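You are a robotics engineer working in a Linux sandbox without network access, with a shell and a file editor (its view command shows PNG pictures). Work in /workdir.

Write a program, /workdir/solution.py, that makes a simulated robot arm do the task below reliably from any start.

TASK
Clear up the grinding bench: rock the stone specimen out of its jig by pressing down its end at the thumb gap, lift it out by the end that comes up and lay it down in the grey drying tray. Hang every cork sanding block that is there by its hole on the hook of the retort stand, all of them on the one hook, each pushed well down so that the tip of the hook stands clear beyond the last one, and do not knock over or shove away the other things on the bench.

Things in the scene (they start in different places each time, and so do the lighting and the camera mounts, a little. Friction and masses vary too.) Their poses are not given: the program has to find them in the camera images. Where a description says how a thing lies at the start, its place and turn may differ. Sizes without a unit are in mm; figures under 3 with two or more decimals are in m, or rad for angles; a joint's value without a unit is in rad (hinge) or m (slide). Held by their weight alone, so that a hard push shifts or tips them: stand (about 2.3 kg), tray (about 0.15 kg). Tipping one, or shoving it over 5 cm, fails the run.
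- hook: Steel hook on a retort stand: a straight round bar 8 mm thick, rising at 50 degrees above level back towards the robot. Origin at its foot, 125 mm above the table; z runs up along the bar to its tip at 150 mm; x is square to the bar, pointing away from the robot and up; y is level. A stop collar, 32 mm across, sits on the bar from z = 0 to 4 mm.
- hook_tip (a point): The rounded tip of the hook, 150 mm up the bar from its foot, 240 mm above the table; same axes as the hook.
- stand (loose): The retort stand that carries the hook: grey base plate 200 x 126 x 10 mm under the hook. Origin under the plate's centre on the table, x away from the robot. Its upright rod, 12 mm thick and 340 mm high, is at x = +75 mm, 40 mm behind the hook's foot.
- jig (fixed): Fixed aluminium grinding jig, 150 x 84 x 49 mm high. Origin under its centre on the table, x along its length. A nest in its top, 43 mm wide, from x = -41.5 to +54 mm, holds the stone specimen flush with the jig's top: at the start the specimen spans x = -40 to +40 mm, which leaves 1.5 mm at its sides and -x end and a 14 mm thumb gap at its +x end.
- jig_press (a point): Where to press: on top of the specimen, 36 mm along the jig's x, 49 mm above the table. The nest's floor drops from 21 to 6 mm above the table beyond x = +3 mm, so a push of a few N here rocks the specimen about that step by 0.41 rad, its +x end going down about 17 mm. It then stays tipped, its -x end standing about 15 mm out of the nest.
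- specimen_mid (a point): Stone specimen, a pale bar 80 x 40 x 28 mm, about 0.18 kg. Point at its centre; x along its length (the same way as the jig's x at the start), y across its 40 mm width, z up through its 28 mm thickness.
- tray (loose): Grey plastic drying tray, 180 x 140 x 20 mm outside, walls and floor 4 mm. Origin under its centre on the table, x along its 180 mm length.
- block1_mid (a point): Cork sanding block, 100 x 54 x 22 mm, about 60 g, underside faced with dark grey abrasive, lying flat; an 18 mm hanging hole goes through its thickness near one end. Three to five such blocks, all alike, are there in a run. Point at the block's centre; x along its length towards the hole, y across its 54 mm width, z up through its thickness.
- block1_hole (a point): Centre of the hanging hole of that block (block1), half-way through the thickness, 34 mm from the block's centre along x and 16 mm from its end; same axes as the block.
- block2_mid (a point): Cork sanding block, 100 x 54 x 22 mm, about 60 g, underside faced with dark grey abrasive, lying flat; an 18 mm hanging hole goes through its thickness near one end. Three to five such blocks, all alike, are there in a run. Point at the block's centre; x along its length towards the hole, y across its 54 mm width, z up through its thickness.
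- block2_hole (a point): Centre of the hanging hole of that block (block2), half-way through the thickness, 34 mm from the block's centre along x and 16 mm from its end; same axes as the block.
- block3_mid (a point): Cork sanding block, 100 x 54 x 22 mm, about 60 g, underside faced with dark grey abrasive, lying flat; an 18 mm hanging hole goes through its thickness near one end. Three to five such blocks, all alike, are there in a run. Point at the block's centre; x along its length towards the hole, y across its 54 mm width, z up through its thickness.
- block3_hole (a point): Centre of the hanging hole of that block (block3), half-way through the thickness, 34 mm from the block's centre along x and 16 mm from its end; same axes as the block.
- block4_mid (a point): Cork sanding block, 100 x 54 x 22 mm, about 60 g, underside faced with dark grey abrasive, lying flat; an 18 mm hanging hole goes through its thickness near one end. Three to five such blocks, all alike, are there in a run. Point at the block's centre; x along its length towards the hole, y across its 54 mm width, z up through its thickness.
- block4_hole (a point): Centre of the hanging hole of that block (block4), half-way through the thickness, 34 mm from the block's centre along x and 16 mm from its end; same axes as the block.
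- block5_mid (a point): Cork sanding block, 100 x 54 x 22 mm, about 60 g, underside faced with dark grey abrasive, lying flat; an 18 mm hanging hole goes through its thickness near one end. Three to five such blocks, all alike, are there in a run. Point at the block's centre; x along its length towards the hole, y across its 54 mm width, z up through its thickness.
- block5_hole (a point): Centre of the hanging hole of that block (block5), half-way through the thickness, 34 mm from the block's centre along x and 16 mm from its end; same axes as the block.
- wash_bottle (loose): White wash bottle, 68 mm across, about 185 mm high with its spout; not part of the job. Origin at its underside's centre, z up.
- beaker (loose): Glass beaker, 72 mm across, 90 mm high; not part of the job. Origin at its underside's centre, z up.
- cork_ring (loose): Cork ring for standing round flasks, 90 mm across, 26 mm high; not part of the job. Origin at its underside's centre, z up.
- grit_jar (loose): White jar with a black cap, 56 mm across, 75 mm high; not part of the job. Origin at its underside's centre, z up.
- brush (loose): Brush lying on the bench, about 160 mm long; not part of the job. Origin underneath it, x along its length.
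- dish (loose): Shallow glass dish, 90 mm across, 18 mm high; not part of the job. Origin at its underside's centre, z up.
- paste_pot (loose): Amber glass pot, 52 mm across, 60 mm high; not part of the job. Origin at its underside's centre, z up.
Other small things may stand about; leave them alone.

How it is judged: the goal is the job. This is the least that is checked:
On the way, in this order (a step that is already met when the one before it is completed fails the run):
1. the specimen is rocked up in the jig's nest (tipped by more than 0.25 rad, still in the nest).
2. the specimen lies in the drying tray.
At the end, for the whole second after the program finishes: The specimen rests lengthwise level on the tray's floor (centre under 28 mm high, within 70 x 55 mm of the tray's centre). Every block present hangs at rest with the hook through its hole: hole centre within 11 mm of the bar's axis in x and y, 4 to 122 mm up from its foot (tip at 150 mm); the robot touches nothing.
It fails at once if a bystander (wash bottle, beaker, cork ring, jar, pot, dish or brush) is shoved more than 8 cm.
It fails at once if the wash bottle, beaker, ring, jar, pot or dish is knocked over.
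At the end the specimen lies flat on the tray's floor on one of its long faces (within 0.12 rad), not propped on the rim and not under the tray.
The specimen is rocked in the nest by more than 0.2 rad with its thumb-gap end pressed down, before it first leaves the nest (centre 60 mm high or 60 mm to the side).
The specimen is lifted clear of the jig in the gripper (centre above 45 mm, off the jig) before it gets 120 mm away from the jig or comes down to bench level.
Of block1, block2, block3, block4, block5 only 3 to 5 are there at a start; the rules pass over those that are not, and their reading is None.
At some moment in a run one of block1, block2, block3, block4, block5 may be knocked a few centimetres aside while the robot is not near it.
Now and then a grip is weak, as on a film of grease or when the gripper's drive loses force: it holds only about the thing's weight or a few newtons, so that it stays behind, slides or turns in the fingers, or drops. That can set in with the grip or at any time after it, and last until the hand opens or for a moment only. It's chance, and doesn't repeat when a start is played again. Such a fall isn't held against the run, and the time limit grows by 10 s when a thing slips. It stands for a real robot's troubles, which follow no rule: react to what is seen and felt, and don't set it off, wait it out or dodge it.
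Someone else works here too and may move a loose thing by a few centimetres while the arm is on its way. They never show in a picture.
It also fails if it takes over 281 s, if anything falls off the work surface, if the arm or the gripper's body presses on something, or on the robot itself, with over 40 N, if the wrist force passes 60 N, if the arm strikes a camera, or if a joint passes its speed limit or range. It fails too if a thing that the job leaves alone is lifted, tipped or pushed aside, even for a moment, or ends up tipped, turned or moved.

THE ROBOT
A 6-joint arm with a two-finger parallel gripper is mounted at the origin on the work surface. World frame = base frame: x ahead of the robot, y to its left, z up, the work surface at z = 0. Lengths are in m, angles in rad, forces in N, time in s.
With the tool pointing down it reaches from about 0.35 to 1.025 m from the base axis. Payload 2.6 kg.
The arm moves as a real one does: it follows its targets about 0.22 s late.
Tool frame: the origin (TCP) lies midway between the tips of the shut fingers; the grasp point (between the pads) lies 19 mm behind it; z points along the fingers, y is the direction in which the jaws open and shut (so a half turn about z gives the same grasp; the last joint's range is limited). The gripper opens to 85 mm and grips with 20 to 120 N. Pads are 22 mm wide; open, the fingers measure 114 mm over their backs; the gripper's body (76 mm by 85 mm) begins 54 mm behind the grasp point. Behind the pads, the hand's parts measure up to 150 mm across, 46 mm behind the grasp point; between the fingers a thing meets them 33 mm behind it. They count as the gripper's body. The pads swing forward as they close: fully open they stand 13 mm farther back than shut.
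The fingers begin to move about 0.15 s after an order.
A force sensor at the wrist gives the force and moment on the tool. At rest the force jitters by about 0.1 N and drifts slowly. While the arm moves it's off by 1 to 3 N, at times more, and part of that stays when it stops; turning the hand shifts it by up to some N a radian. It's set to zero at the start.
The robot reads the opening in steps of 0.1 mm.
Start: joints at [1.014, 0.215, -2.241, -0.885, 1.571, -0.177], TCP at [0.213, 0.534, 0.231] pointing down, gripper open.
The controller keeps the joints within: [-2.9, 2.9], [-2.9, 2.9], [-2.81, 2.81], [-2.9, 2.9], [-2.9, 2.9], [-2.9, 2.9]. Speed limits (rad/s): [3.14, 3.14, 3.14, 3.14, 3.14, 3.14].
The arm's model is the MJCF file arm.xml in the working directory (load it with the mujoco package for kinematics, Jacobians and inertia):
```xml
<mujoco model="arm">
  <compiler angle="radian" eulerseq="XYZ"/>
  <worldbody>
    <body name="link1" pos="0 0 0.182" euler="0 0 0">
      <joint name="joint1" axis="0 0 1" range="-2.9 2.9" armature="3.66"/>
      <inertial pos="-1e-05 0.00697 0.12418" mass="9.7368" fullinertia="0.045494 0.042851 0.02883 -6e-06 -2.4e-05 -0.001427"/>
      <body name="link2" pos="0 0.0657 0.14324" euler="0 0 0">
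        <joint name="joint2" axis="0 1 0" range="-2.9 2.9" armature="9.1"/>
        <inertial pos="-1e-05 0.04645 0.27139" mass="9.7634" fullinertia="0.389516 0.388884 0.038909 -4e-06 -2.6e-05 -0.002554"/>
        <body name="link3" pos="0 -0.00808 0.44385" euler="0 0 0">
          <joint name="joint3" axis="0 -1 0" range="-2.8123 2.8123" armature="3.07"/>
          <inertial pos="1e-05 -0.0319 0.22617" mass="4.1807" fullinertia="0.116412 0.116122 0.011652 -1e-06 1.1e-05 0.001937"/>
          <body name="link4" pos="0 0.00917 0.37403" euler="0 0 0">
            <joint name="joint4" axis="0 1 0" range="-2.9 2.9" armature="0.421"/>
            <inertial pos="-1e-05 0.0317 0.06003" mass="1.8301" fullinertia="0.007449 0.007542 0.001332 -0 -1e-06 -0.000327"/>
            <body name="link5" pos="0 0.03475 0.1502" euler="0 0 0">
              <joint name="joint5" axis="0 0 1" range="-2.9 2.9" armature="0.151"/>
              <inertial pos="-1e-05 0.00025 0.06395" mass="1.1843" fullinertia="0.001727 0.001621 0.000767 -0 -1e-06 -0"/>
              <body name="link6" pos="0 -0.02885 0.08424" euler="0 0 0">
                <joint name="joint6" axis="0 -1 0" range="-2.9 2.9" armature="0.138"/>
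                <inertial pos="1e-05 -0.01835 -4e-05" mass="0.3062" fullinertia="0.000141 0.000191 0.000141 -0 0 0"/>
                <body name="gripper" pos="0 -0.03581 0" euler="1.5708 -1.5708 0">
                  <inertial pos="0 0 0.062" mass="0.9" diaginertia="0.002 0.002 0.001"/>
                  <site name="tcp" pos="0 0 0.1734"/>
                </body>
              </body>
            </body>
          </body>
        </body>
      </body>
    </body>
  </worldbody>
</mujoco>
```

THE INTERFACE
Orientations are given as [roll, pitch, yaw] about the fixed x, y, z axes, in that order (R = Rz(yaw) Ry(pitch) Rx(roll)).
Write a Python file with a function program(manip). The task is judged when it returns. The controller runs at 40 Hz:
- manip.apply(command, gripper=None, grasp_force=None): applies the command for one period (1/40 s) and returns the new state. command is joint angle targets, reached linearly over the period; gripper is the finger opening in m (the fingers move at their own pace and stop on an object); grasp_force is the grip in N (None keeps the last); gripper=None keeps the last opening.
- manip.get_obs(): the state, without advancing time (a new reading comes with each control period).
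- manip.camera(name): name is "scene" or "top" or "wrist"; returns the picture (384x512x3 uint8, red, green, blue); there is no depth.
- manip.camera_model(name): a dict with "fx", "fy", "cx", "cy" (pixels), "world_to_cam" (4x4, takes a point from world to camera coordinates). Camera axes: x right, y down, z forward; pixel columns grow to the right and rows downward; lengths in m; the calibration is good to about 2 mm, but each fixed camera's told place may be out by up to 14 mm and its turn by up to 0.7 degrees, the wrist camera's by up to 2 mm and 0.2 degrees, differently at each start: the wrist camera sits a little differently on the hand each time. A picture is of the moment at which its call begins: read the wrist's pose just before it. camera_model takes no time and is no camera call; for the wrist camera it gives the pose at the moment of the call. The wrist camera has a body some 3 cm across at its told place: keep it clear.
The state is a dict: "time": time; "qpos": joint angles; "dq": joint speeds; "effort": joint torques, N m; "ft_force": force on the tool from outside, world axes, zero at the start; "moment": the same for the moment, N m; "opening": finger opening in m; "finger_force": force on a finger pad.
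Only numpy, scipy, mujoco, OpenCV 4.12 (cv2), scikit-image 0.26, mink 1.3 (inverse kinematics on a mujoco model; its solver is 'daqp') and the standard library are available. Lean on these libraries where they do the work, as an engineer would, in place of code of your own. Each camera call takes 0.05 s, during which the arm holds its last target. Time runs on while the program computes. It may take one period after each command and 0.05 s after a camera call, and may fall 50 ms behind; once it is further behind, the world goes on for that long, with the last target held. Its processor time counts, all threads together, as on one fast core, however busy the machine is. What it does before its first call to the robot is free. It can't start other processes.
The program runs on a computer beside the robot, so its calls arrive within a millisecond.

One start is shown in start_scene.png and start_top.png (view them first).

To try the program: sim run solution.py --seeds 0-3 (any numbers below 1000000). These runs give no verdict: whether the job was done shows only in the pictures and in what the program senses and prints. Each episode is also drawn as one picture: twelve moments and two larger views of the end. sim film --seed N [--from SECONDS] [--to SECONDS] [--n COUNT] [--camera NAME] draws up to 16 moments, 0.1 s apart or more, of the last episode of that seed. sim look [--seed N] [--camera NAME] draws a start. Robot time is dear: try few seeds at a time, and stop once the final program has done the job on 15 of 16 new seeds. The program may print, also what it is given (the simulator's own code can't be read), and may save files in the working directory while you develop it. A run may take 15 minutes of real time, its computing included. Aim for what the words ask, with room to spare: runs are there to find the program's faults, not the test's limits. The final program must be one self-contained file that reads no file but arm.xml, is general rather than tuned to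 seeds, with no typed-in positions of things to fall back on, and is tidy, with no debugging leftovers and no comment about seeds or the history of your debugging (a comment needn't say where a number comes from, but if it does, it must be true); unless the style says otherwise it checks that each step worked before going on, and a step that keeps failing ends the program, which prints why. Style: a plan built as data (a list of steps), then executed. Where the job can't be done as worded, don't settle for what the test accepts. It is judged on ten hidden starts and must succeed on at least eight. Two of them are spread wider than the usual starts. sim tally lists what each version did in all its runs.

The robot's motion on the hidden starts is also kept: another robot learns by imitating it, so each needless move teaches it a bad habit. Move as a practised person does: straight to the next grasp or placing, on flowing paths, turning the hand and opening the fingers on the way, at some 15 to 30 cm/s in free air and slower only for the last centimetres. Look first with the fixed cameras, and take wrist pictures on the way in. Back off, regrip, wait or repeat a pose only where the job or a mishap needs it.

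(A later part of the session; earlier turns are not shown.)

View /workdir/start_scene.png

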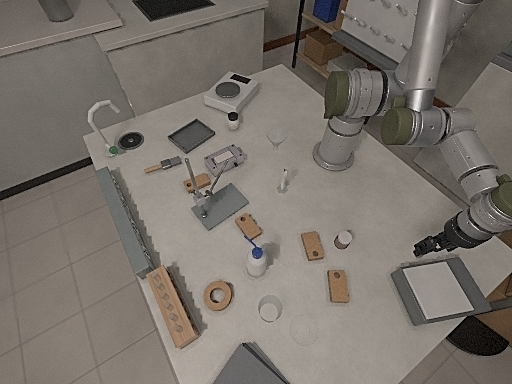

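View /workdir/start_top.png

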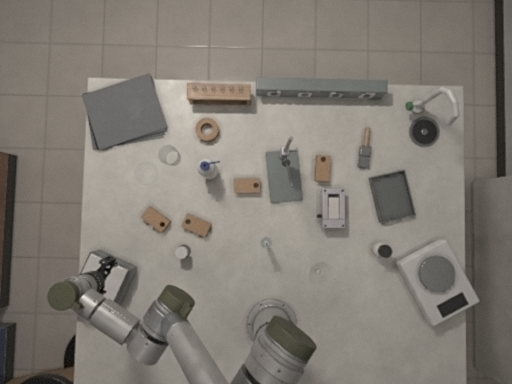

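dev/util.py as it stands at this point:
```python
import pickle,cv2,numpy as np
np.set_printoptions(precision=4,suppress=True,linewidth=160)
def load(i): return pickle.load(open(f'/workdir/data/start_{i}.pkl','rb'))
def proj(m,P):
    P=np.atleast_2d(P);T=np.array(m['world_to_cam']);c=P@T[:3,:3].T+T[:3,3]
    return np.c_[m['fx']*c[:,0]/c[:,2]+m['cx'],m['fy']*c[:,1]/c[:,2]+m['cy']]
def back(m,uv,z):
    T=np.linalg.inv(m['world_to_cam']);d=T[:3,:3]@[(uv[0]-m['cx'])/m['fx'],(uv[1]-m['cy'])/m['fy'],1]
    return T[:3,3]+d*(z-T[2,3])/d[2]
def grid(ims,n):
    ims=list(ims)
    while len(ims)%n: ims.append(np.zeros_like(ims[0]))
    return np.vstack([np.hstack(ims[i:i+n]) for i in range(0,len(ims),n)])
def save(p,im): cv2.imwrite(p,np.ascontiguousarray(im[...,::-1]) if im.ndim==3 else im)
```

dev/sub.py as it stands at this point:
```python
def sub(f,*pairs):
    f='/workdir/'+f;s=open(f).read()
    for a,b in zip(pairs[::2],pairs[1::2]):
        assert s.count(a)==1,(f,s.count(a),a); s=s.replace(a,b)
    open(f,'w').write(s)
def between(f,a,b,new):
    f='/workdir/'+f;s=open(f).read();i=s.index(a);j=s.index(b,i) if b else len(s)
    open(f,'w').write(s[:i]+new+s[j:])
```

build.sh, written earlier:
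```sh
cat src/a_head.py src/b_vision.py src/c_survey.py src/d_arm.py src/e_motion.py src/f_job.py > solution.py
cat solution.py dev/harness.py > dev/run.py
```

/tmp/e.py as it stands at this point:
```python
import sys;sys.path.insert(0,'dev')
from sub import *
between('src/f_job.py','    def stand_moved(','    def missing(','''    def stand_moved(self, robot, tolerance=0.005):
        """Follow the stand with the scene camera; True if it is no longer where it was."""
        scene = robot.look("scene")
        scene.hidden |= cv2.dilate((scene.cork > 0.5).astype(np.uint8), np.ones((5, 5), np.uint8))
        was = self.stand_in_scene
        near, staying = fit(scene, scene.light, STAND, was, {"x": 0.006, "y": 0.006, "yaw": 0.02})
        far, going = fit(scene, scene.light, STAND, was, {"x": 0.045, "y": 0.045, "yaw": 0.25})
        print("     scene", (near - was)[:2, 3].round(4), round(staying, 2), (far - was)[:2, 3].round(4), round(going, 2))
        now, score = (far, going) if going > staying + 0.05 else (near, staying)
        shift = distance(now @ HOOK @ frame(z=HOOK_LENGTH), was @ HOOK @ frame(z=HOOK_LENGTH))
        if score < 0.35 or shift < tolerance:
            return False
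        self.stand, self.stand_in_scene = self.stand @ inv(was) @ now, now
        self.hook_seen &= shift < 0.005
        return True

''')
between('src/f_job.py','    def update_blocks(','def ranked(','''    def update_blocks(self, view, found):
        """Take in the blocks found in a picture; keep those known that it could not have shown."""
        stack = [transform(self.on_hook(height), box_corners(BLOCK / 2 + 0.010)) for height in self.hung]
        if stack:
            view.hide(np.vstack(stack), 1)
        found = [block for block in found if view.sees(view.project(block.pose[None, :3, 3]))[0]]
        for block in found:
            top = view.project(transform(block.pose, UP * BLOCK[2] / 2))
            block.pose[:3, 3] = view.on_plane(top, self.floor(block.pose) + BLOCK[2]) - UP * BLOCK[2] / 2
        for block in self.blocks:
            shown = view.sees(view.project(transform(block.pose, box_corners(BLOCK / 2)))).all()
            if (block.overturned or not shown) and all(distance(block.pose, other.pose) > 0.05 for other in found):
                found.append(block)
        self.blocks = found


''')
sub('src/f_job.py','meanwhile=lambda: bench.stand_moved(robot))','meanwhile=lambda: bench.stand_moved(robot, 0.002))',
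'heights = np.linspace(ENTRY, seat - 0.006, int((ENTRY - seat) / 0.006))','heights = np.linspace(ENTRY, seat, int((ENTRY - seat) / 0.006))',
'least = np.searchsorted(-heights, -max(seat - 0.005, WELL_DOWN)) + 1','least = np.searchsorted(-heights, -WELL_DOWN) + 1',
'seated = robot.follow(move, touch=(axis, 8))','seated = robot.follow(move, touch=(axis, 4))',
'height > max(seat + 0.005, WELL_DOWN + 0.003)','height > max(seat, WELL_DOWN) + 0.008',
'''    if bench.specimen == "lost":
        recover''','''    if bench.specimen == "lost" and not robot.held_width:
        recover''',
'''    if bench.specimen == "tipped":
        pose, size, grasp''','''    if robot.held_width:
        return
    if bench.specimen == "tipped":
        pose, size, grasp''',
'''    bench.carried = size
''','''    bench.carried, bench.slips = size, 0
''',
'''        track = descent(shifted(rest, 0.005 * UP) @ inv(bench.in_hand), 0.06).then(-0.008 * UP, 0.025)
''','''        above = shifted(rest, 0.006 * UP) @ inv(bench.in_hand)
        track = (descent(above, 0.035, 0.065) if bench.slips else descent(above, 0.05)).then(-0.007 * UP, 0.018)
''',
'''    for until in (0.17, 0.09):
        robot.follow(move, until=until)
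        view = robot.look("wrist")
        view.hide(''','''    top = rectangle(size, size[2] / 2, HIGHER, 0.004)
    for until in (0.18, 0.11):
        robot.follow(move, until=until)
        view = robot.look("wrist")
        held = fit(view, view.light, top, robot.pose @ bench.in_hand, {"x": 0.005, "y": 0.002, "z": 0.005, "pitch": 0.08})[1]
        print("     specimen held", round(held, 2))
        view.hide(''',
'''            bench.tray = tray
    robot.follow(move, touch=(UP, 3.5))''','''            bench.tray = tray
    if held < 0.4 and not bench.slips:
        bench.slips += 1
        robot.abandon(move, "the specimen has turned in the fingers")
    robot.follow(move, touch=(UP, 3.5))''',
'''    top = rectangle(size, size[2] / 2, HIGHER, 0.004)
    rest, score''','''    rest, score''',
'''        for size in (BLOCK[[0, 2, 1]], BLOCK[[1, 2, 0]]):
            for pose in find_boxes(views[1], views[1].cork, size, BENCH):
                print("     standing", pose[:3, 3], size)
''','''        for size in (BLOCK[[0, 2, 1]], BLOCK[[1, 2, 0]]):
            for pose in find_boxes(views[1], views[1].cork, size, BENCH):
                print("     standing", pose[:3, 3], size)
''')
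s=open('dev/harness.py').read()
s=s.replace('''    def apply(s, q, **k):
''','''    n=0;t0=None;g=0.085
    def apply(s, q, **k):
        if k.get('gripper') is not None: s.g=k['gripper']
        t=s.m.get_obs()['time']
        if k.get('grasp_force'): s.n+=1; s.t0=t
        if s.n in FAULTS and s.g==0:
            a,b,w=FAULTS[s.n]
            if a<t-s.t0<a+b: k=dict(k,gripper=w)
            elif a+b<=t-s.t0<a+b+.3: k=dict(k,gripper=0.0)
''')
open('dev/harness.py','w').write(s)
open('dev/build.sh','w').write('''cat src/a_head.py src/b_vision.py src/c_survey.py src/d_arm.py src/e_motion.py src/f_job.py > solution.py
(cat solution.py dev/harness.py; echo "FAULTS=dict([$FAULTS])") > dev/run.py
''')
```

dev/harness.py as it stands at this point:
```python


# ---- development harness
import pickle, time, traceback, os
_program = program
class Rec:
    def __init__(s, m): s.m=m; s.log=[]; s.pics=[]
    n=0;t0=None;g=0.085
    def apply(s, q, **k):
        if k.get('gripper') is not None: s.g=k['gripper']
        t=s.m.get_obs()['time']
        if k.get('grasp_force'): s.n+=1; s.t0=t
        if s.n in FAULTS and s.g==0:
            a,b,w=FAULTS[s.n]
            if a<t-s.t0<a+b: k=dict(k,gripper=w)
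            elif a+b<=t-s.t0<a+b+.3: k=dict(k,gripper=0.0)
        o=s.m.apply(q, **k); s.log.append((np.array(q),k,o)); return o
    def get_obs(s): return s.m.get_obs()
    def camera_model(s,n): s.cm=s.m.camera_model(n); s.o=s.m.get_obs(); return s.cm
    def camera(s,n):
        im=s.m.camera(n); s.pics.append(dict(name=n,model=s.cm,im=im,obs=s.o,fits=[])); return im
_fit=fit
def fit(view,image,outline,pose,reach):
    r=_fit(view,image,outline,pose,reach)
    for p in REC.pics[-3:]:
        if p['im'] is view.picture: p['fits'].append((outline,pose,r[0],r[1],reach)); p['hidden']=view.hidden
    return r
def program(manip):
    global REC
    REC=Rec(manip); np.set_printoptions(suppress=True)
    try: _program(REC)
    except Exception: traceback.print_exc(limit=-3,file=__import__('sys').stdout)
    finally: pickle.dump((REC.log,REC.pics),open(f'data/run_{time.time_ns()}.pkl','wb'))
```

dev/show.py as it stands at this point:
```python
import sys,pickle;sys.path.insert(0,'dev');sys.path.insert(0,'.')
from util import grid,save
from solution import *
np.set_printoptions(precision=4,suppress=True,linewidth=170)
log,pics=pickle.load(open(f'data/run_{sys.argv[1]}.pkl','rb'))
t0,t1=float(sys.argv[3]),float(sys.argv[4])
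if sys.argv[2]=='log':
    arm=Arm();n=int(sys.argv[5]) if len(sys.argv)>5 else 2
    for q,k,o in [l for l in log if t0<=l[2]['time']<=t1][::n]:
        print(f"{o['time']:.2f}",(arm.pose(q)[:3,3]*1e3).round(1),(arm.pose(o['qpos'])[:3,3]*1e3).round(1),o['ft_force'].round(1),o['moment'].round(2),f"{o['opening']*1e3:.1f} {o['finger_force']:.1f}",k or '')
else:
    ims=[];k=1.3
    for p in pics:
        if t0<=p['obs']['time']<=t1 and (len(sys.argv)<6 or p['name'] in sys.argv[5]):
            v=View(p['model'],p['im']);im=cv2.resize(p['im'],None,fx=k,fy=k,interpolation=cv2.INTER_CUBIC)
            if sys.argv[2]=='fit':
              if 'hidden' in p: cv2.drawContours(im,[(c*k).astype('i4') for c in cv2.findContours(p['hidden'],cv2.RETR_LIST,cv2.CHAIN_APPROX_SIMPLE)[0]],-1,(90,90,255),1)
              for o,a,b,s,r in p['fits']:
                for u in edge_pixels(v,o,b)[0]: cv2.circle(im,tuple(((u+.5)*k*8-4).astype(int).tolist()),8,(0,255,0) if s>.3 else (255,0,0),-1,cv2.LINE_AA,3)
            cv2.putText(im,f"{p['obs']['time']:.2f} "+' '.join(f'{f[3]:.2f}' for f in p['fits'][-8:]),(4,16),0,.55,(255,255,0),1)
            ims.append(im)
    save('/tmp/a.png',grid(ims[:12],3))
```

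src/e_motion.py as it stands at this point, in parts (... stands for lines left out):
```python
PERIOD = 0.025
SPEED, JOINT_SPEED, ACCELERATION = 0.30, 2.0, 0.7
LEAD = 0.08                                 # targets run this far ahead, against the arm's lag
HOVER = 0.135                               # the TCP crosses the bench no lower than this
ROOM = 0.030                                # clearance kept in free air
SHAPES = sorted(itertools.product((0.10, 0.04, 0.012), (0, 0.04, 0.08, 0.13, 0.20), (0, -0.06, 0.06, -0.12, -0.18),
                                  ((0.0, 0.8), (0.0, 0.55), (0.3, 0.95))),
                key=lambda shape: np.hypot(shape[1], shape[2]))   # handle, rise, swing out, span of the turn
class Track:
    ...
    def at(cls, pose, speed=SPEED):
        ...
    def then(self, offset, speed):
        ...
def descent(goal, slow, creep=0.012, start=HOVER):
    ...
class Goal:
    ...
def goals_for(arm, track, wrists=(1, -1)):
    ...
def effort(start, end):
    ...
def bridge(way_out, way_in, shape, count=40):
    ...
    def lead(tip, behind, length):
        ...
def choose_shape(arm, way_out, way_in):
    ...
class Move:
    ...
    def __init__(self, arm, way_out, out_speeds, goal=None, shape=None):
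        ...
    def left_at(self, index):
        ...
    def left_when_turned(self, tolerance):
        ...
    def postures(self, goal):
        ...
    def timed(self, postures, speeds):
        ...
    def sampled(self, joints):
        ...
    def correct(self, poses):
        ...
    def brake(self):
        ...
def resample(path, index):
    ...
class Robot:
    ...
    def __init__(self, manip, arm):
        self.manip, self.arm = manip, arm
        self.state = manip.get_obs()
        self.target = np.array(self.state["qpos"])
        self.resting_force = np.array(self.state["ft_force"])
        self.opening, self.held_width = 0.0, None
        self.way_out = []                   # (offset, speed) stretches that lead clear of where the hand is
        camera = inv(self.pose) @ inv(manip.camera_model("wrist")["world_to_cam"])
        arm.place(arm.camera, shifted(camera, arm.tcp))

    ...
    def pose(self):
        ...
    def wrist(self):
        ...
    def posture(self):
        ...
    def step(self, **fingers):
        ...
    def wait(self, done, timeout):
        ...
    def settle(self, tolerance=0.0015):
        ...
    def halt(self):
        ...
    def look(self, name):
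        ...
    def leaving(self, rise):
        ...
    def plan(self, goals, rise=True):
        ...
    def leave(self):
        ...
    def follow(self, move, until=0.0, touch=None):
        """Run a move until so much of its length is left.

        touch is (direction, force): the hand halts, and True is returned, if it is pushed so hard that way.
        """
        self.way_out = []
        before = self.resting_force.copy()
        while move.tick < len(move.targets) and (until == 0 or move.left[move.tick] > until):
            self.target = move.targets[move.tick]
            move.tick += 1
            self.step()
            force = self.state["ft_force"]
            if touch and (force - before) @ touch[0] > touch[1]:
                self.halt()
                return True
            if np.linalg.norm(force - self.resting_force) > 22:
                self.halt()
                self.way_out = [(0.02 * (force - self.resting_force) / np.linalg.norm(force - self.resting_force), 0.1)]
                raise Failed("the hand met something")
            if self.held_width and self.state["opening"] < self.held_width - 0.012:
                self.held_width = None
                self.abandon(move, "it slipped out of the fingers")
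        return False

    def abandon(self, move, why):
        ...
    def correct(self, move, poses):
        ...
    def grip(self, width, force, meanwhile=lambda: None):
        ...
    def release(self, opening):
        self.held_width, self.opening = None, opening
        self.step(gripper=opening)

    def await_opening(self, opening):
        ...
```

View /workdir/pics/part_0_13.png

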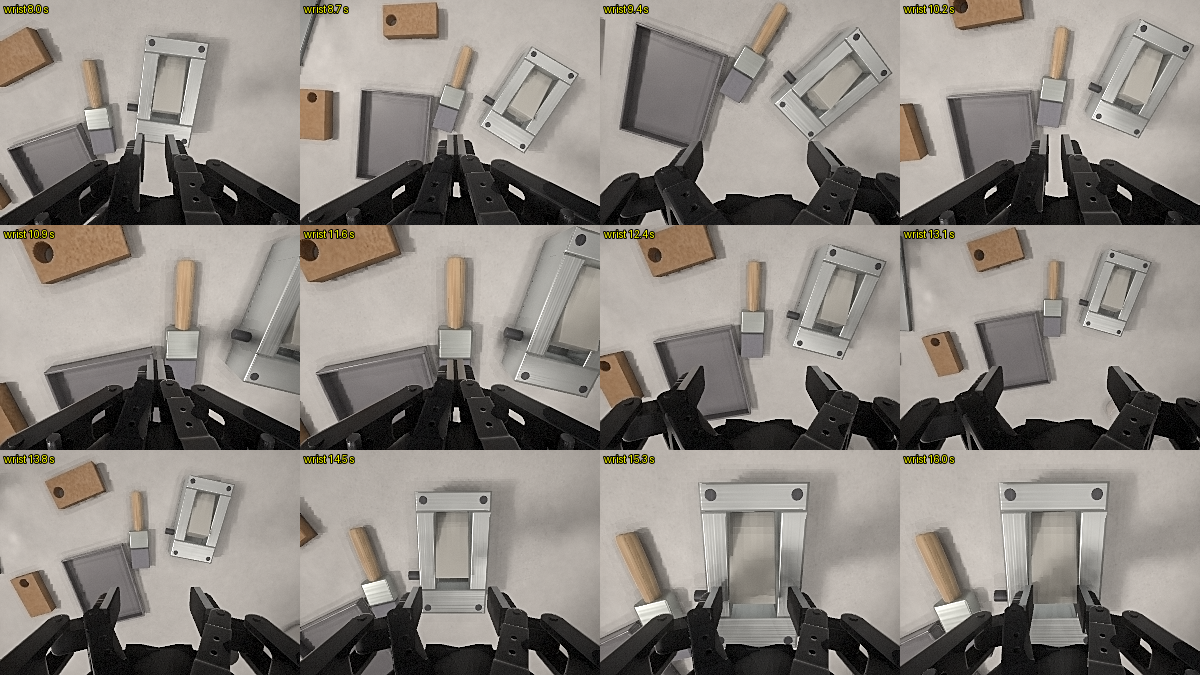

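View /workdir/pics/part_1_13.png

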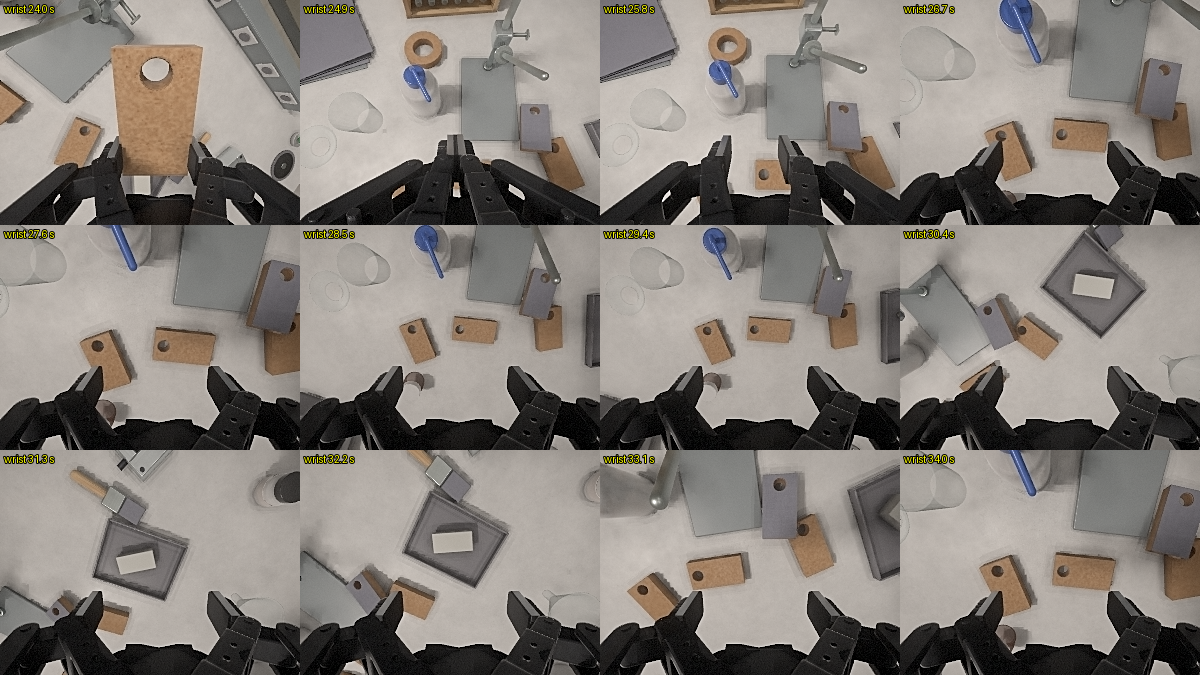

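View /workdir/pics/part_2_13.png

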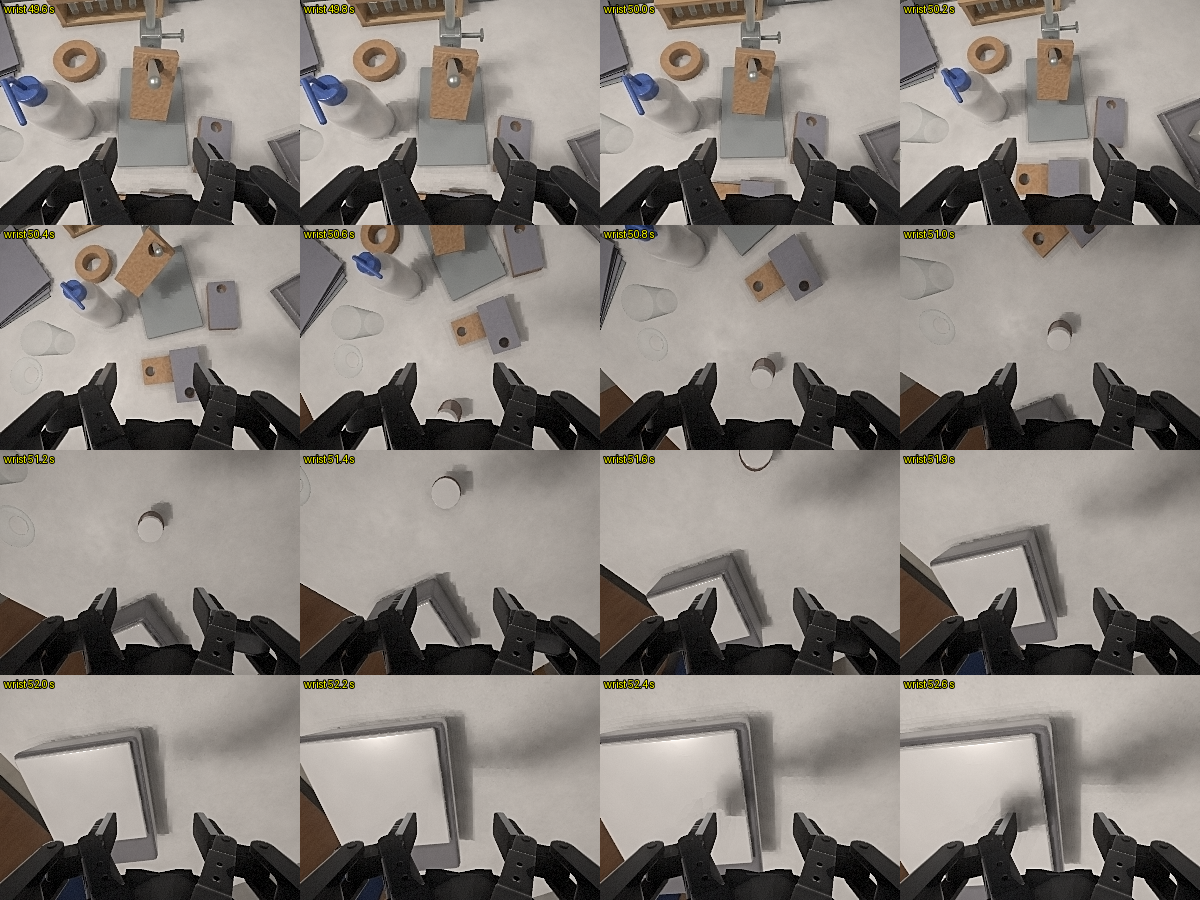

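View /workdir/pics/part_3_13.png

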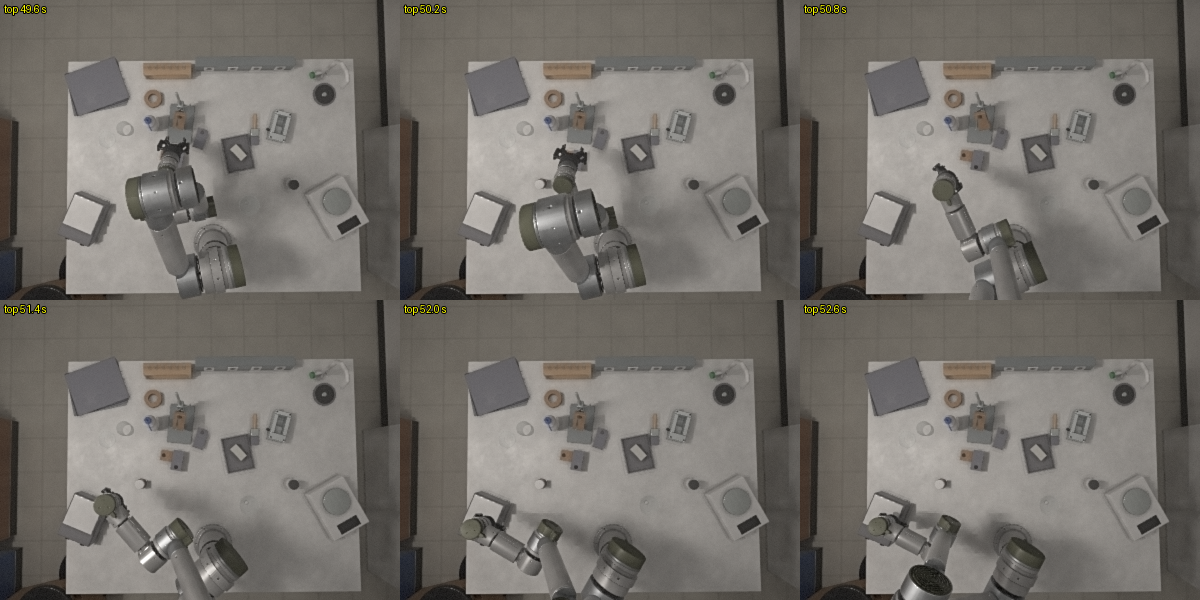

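```bash
cd /workdir && python - <<'E'
s=open('dev/harness.py').read()
s=s.replace('''            if a<t-s.t0<a+b: k=dict(k,gripper=w)
''','''            if a+.3<t-s.t0<a+b and s.m.get_obs()['finger_force']<.2: FAULTS[s.n]=a,b,w=a,t-s.t0-a-.001,w
            if a<t-s.t0<a+b: k=dict(k,gripper=w)
''')
open('dev/harness.py','w').write(s)
E
cat > dev/drops_tail.py <<'E'

def seek_blocks(robot,bench): pass
def _program(manip):
    arm=Arm();robot=Robot(manip,arm);bench=Bench(robot);out=[]
    def record(kind):
        here=robot.pose[:3,3].copy();robot.release(.085);robot.await_opening(.08)
        vs=[robot.look('wrist')]
        for spot,h in ((here,.2),(here*[.85,.85,1]+[0,.05,0],.28)):
            try: vs.append(look_at(robot,bench,spot,h))
            except Failed as e: print(e)
        vs+=[bench.look_down(robot),robot.look('scene')]
        out.append(dict(kind=kind,here=here,views=[dict(vars(v)) for v in vs],stand=bench.stand,tray=bench.tray,jig=bench.jig,blocks=[b.pose for b in bench.blocks],by=bench.bystanders))
        pickle.dump(out,open('data/drops_new.pkl','wb'))
    try:
        rock_specimen(robot,bench);grip_specimen(robot,bench);lay_in_tray(robot,bench)
    except Failed as e: print(e)
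    record('specimen')
    for i in range(5):
        try:
            if not bench.blocks: break
            pick_block(robot,bench)
        except Failed as e: print(e);continue
        try: hang_block(robot,bench)
        except Failed as e:
            print(robot.state['time'],e)
            if robot.held_width: robot.release(.085);robot.wait(lambda:False,.5)
            record('block')
def recover_specimen(robot,bench): raise Failed('x')
E
run(){ FAULTS="$2" sh dev/build.sh; cat dev/run.py dev/drops_tail.py > dev/drops.py; sim run dev/drops.py --seeds $1 | grep -vE '^ +(held|scene|block|gap)'; mv data/drops_new.pkl data/drops_$1.pkl; mv data/run_1?????????*.pkl data/run_$1.pkl; }
run 13 "(1,(1.2,3,0.0400)),(2,(1.0,3,.0539)),(3,(1.6,3,.0539)),(4,(0.7,3,.0539)),(5,(2.0,3,.0539)),(6,(1.3,3,.0539))"
run 22 "(1,(0.9,3,0.0400)),(2,(1.4,3,.0539)),(3,(0.8,3,.0539)),(4,(1.9,3,.0539)),(5,(1.1,3,.0539)),(6,(0.6,3,.0539))"
cat > dev/dropshow.py <<'E'
import sys,pickle;sys.path.insert(0,'dev')
from util import *
D=[d for s in sys.argv[1:] for d in pickle.load(open(f'data/drops_{s}.pkl','rb'))]
save('/tmp/a.png',grid([d['views'][k]['picture'] for d in D for k in (1,2)],4))
E
python dev/dropshow.py 13 22
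```

View /tmp/a.png

```text
seed 13: ran (50.31 s, 1.46 s of it while the program computed)
  peaks (forces smoothed over 0.04 s; joint_speed as a share of its limit): {'wrist_N': 9.88, 'joint_speed': 0.64}; upsets: ['tray was moved 32 mm at 3.1 s']
  printed:
    it slipped out of the fingers
         hook [ 0.0011 -0.004   0.    ] 0.41 0.43
         hook [ 0.0007  0.001  -0.    ] 0.49 0.51
         hung 0.0687 0.015 False False 1 [ 0.17  1.05 -2.44 -2.5   1.41  0.23]
         hung 0.0642 0.037 False False 1 [ 0.16  0.98 -2.45 -2.38  1.43  0.24]
    31.1333 the block has shifted in the fingers
         hung 0.0673 0.059 False False 1 [ 0.17  1.05 -2.44 -2.5   1.41  0.23]
         hung 0.0827 0.081 True False 1 [ 0.17  0.94 -2.5  -2.38  1.43  0.26]
seed 13 drawn, picture: /workdir/pics/film_39_13.png
1 run
seed 22: ran (62.31 s, 1.98 s of it while the program computed)
  peaks (forces smoothed over 0.04 s; joint_speed as a share of its limit): {'wrist_N': 19.45, 'joint_speed': 0.65}
  printed:
    it slipped out of the fingers
         hook [ 0.0003  0.0013 -0.    ] 0.56 0.63
         hung 0.0685 0.015 False False -1 [-0.55  0.76 -1.42  2.09 -1.87  2.59]
         hung 0.0641 0.037 False False -1 [-0.56  0.73 -1.47  2.01 -1.91  2.59]
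         hung 0.0605 0.059 False False -1 [-0.64  0.56 -1.77  1.55 -2.14  2.68]
         hung 0.0826 0.081 True False -1 [-0.67  0.52 -1.8   1.59 -2.16  2.65]
    the block first had to be moved into the open
seed 22 drawn, picture: /workdir/pics/film_40_22.png
1 run
```

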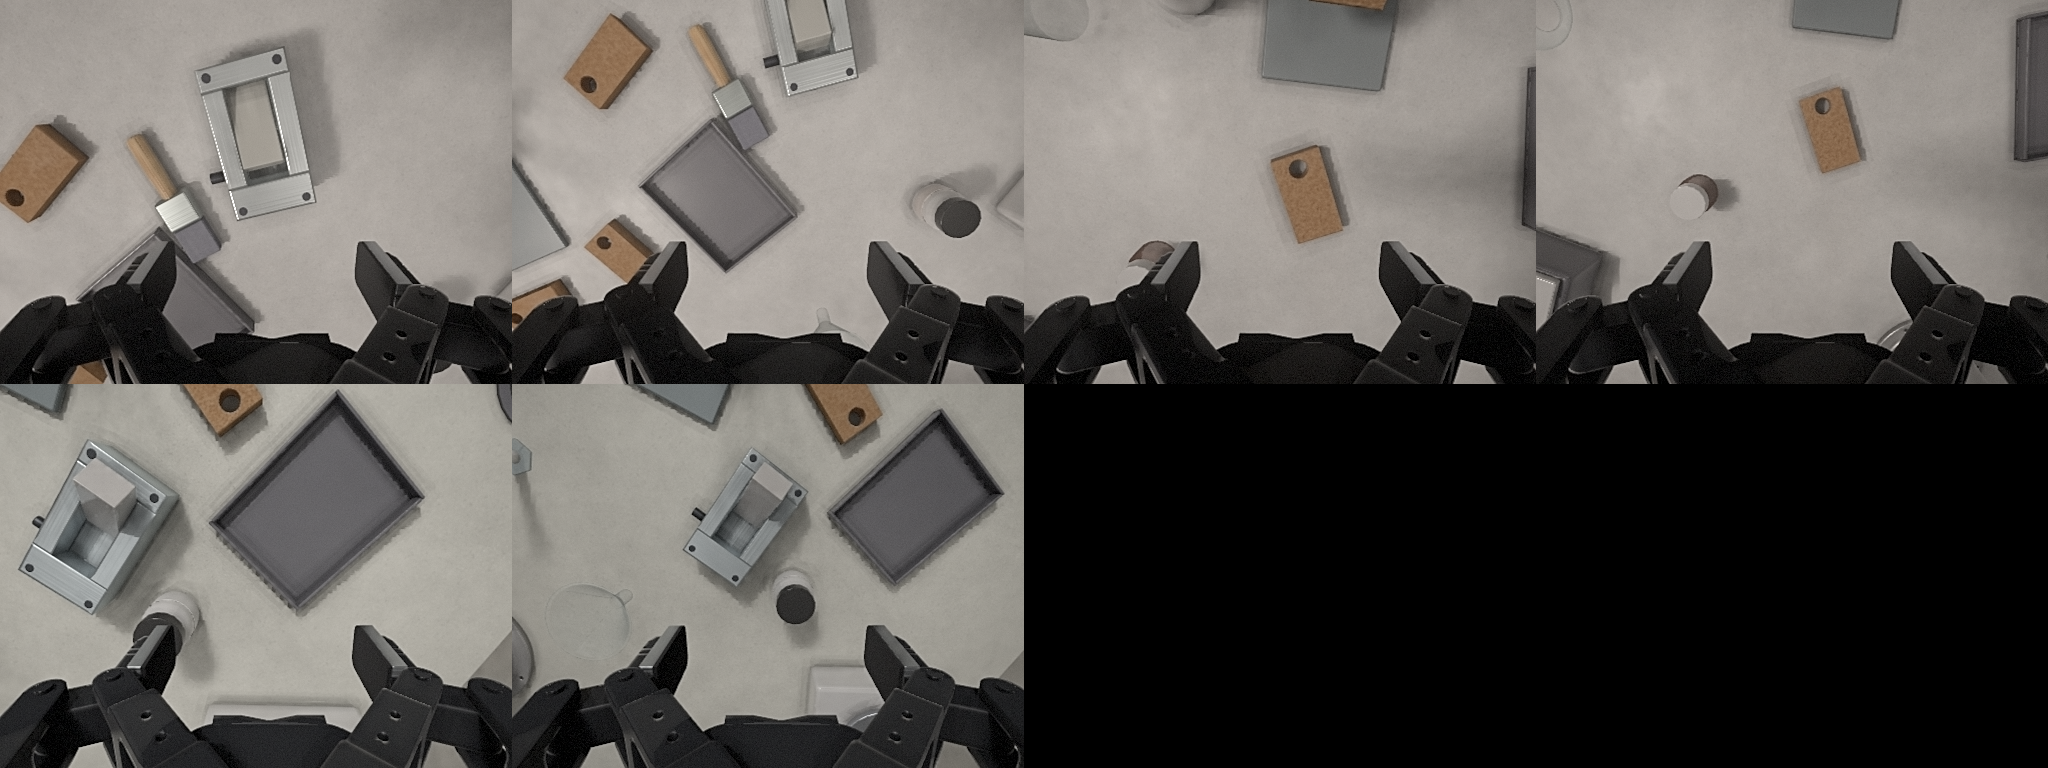

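```bash
cd /workdir && python - <<'E'
import sys;sys.path.insert(0,'dev')
from sub import *
sub('src/e_motion.py','''                self.held_width = None
                self.abandon(move, "it slipped''','''                self.held_width, self.let_go_at = None, self.pose[:3, 3]
                self.abandon(move, "it slipped''',
'''        self.opening, self.held_width = 0.0, None
''','''        self.opening, self.held_width = 0.0, None
        self.let_go_at = self.pose[:3, 3]   # where the hand last lost or released a thing
''','''        self.held_width, self.opening = None, opening
''','''        if self.held_width:
            self.let_go_at = self.pose[:3, 3]
        self.held_width, self.opening = None, opening
''')
sub('dev/drops_tail.py','here=robot.pose[:3,3].copy()','here=robot.let_go_at','((here,.2),(here*[.85,.85,1]+[0,.05,0],.28))','((here+[0,.04,0],.22),(here-[0,.04,0],.22))')
E
cat > dev/drops.sh <<'E'
FAULTS="$2" sh dev/build.sh; cat dev/run.py dev/drops_tail.py > dev/drops.py; sim run dev/drops.py --seeds $1 | grep -vE '^ +(held|scene|block|gap)'; mv data/drops_new.pkl data/drops_$1.pkl; mv data/run_1?????????*.pkl data/run_$1.pkl
E
mv data/drops_13.pkl data/drops_13a.pkl; mv data/drops_22.pkl data/drops_22a.pkl
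sh dev/drops.sh 5 "(1,(1.5,.25,0.045)),(2,(1.0,.25,.056)),(3,(1.6,.25,.056)),(4,(0.8,.25,.056)),(5,(2.0,.25,.056)),(6,(1.3,.25,.056))"
sh dev/drops.sh 6 "(1,(1.8,.25,0.045)),(2,(1.4,.25,.056)),(3,(0.9,.25,.056)),(4,(1.9,.25,.056)),(5,(1.1,.25,.056)),(6,(2.3,.25,.056))"
python dev/dropshow.py 5 6
```

View /tmp/a.png

```text
seed 5: ran (58.58 s, 1.73 s of it while the program computed)
  peaks (forces smoothed over 0.04 s; joint_speed as a share of its limit): {'wrist_N': 9.6, 'joint_speed': 0.64}
  printed:
         specimen held 0.02
    it slipped out of the fingers
    17.425 it slipped out of the fingers
    25.4417 it slipped out of the fingers
    33.6583 it slipped out of the fingers
    43.9083 it slipped out of the fingers
    53.725 it slipped out of the fingers
seed 5 drawn, picture: /workdir/pics/film_41_5.png
1 run
seed 6: ran (55.48 s, 1.93 s of it while the program computed)
  peaks (forces smoothed over 0.04 s; joint_speed as a share of its limit): {'wrist_N': 38.45, 'joint_speed': 0.64}; upsets: ['block1 knocked at 20.4 s']
  printed:
    it slipped out of the fingers
    17.15 it slipped out of the fingers
    26.175 it slipped out of the fingers
         hook [ 0.0042 -0.0038  0.    ] 0.49 0.57
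    35.4417 it slipped out of the fingers
    44.4417 it slipped out of the fingers
    the block first had to be moved into the open
seed 6 drawn, picture: /workdir/pics/film_42_6.png
1 run
```

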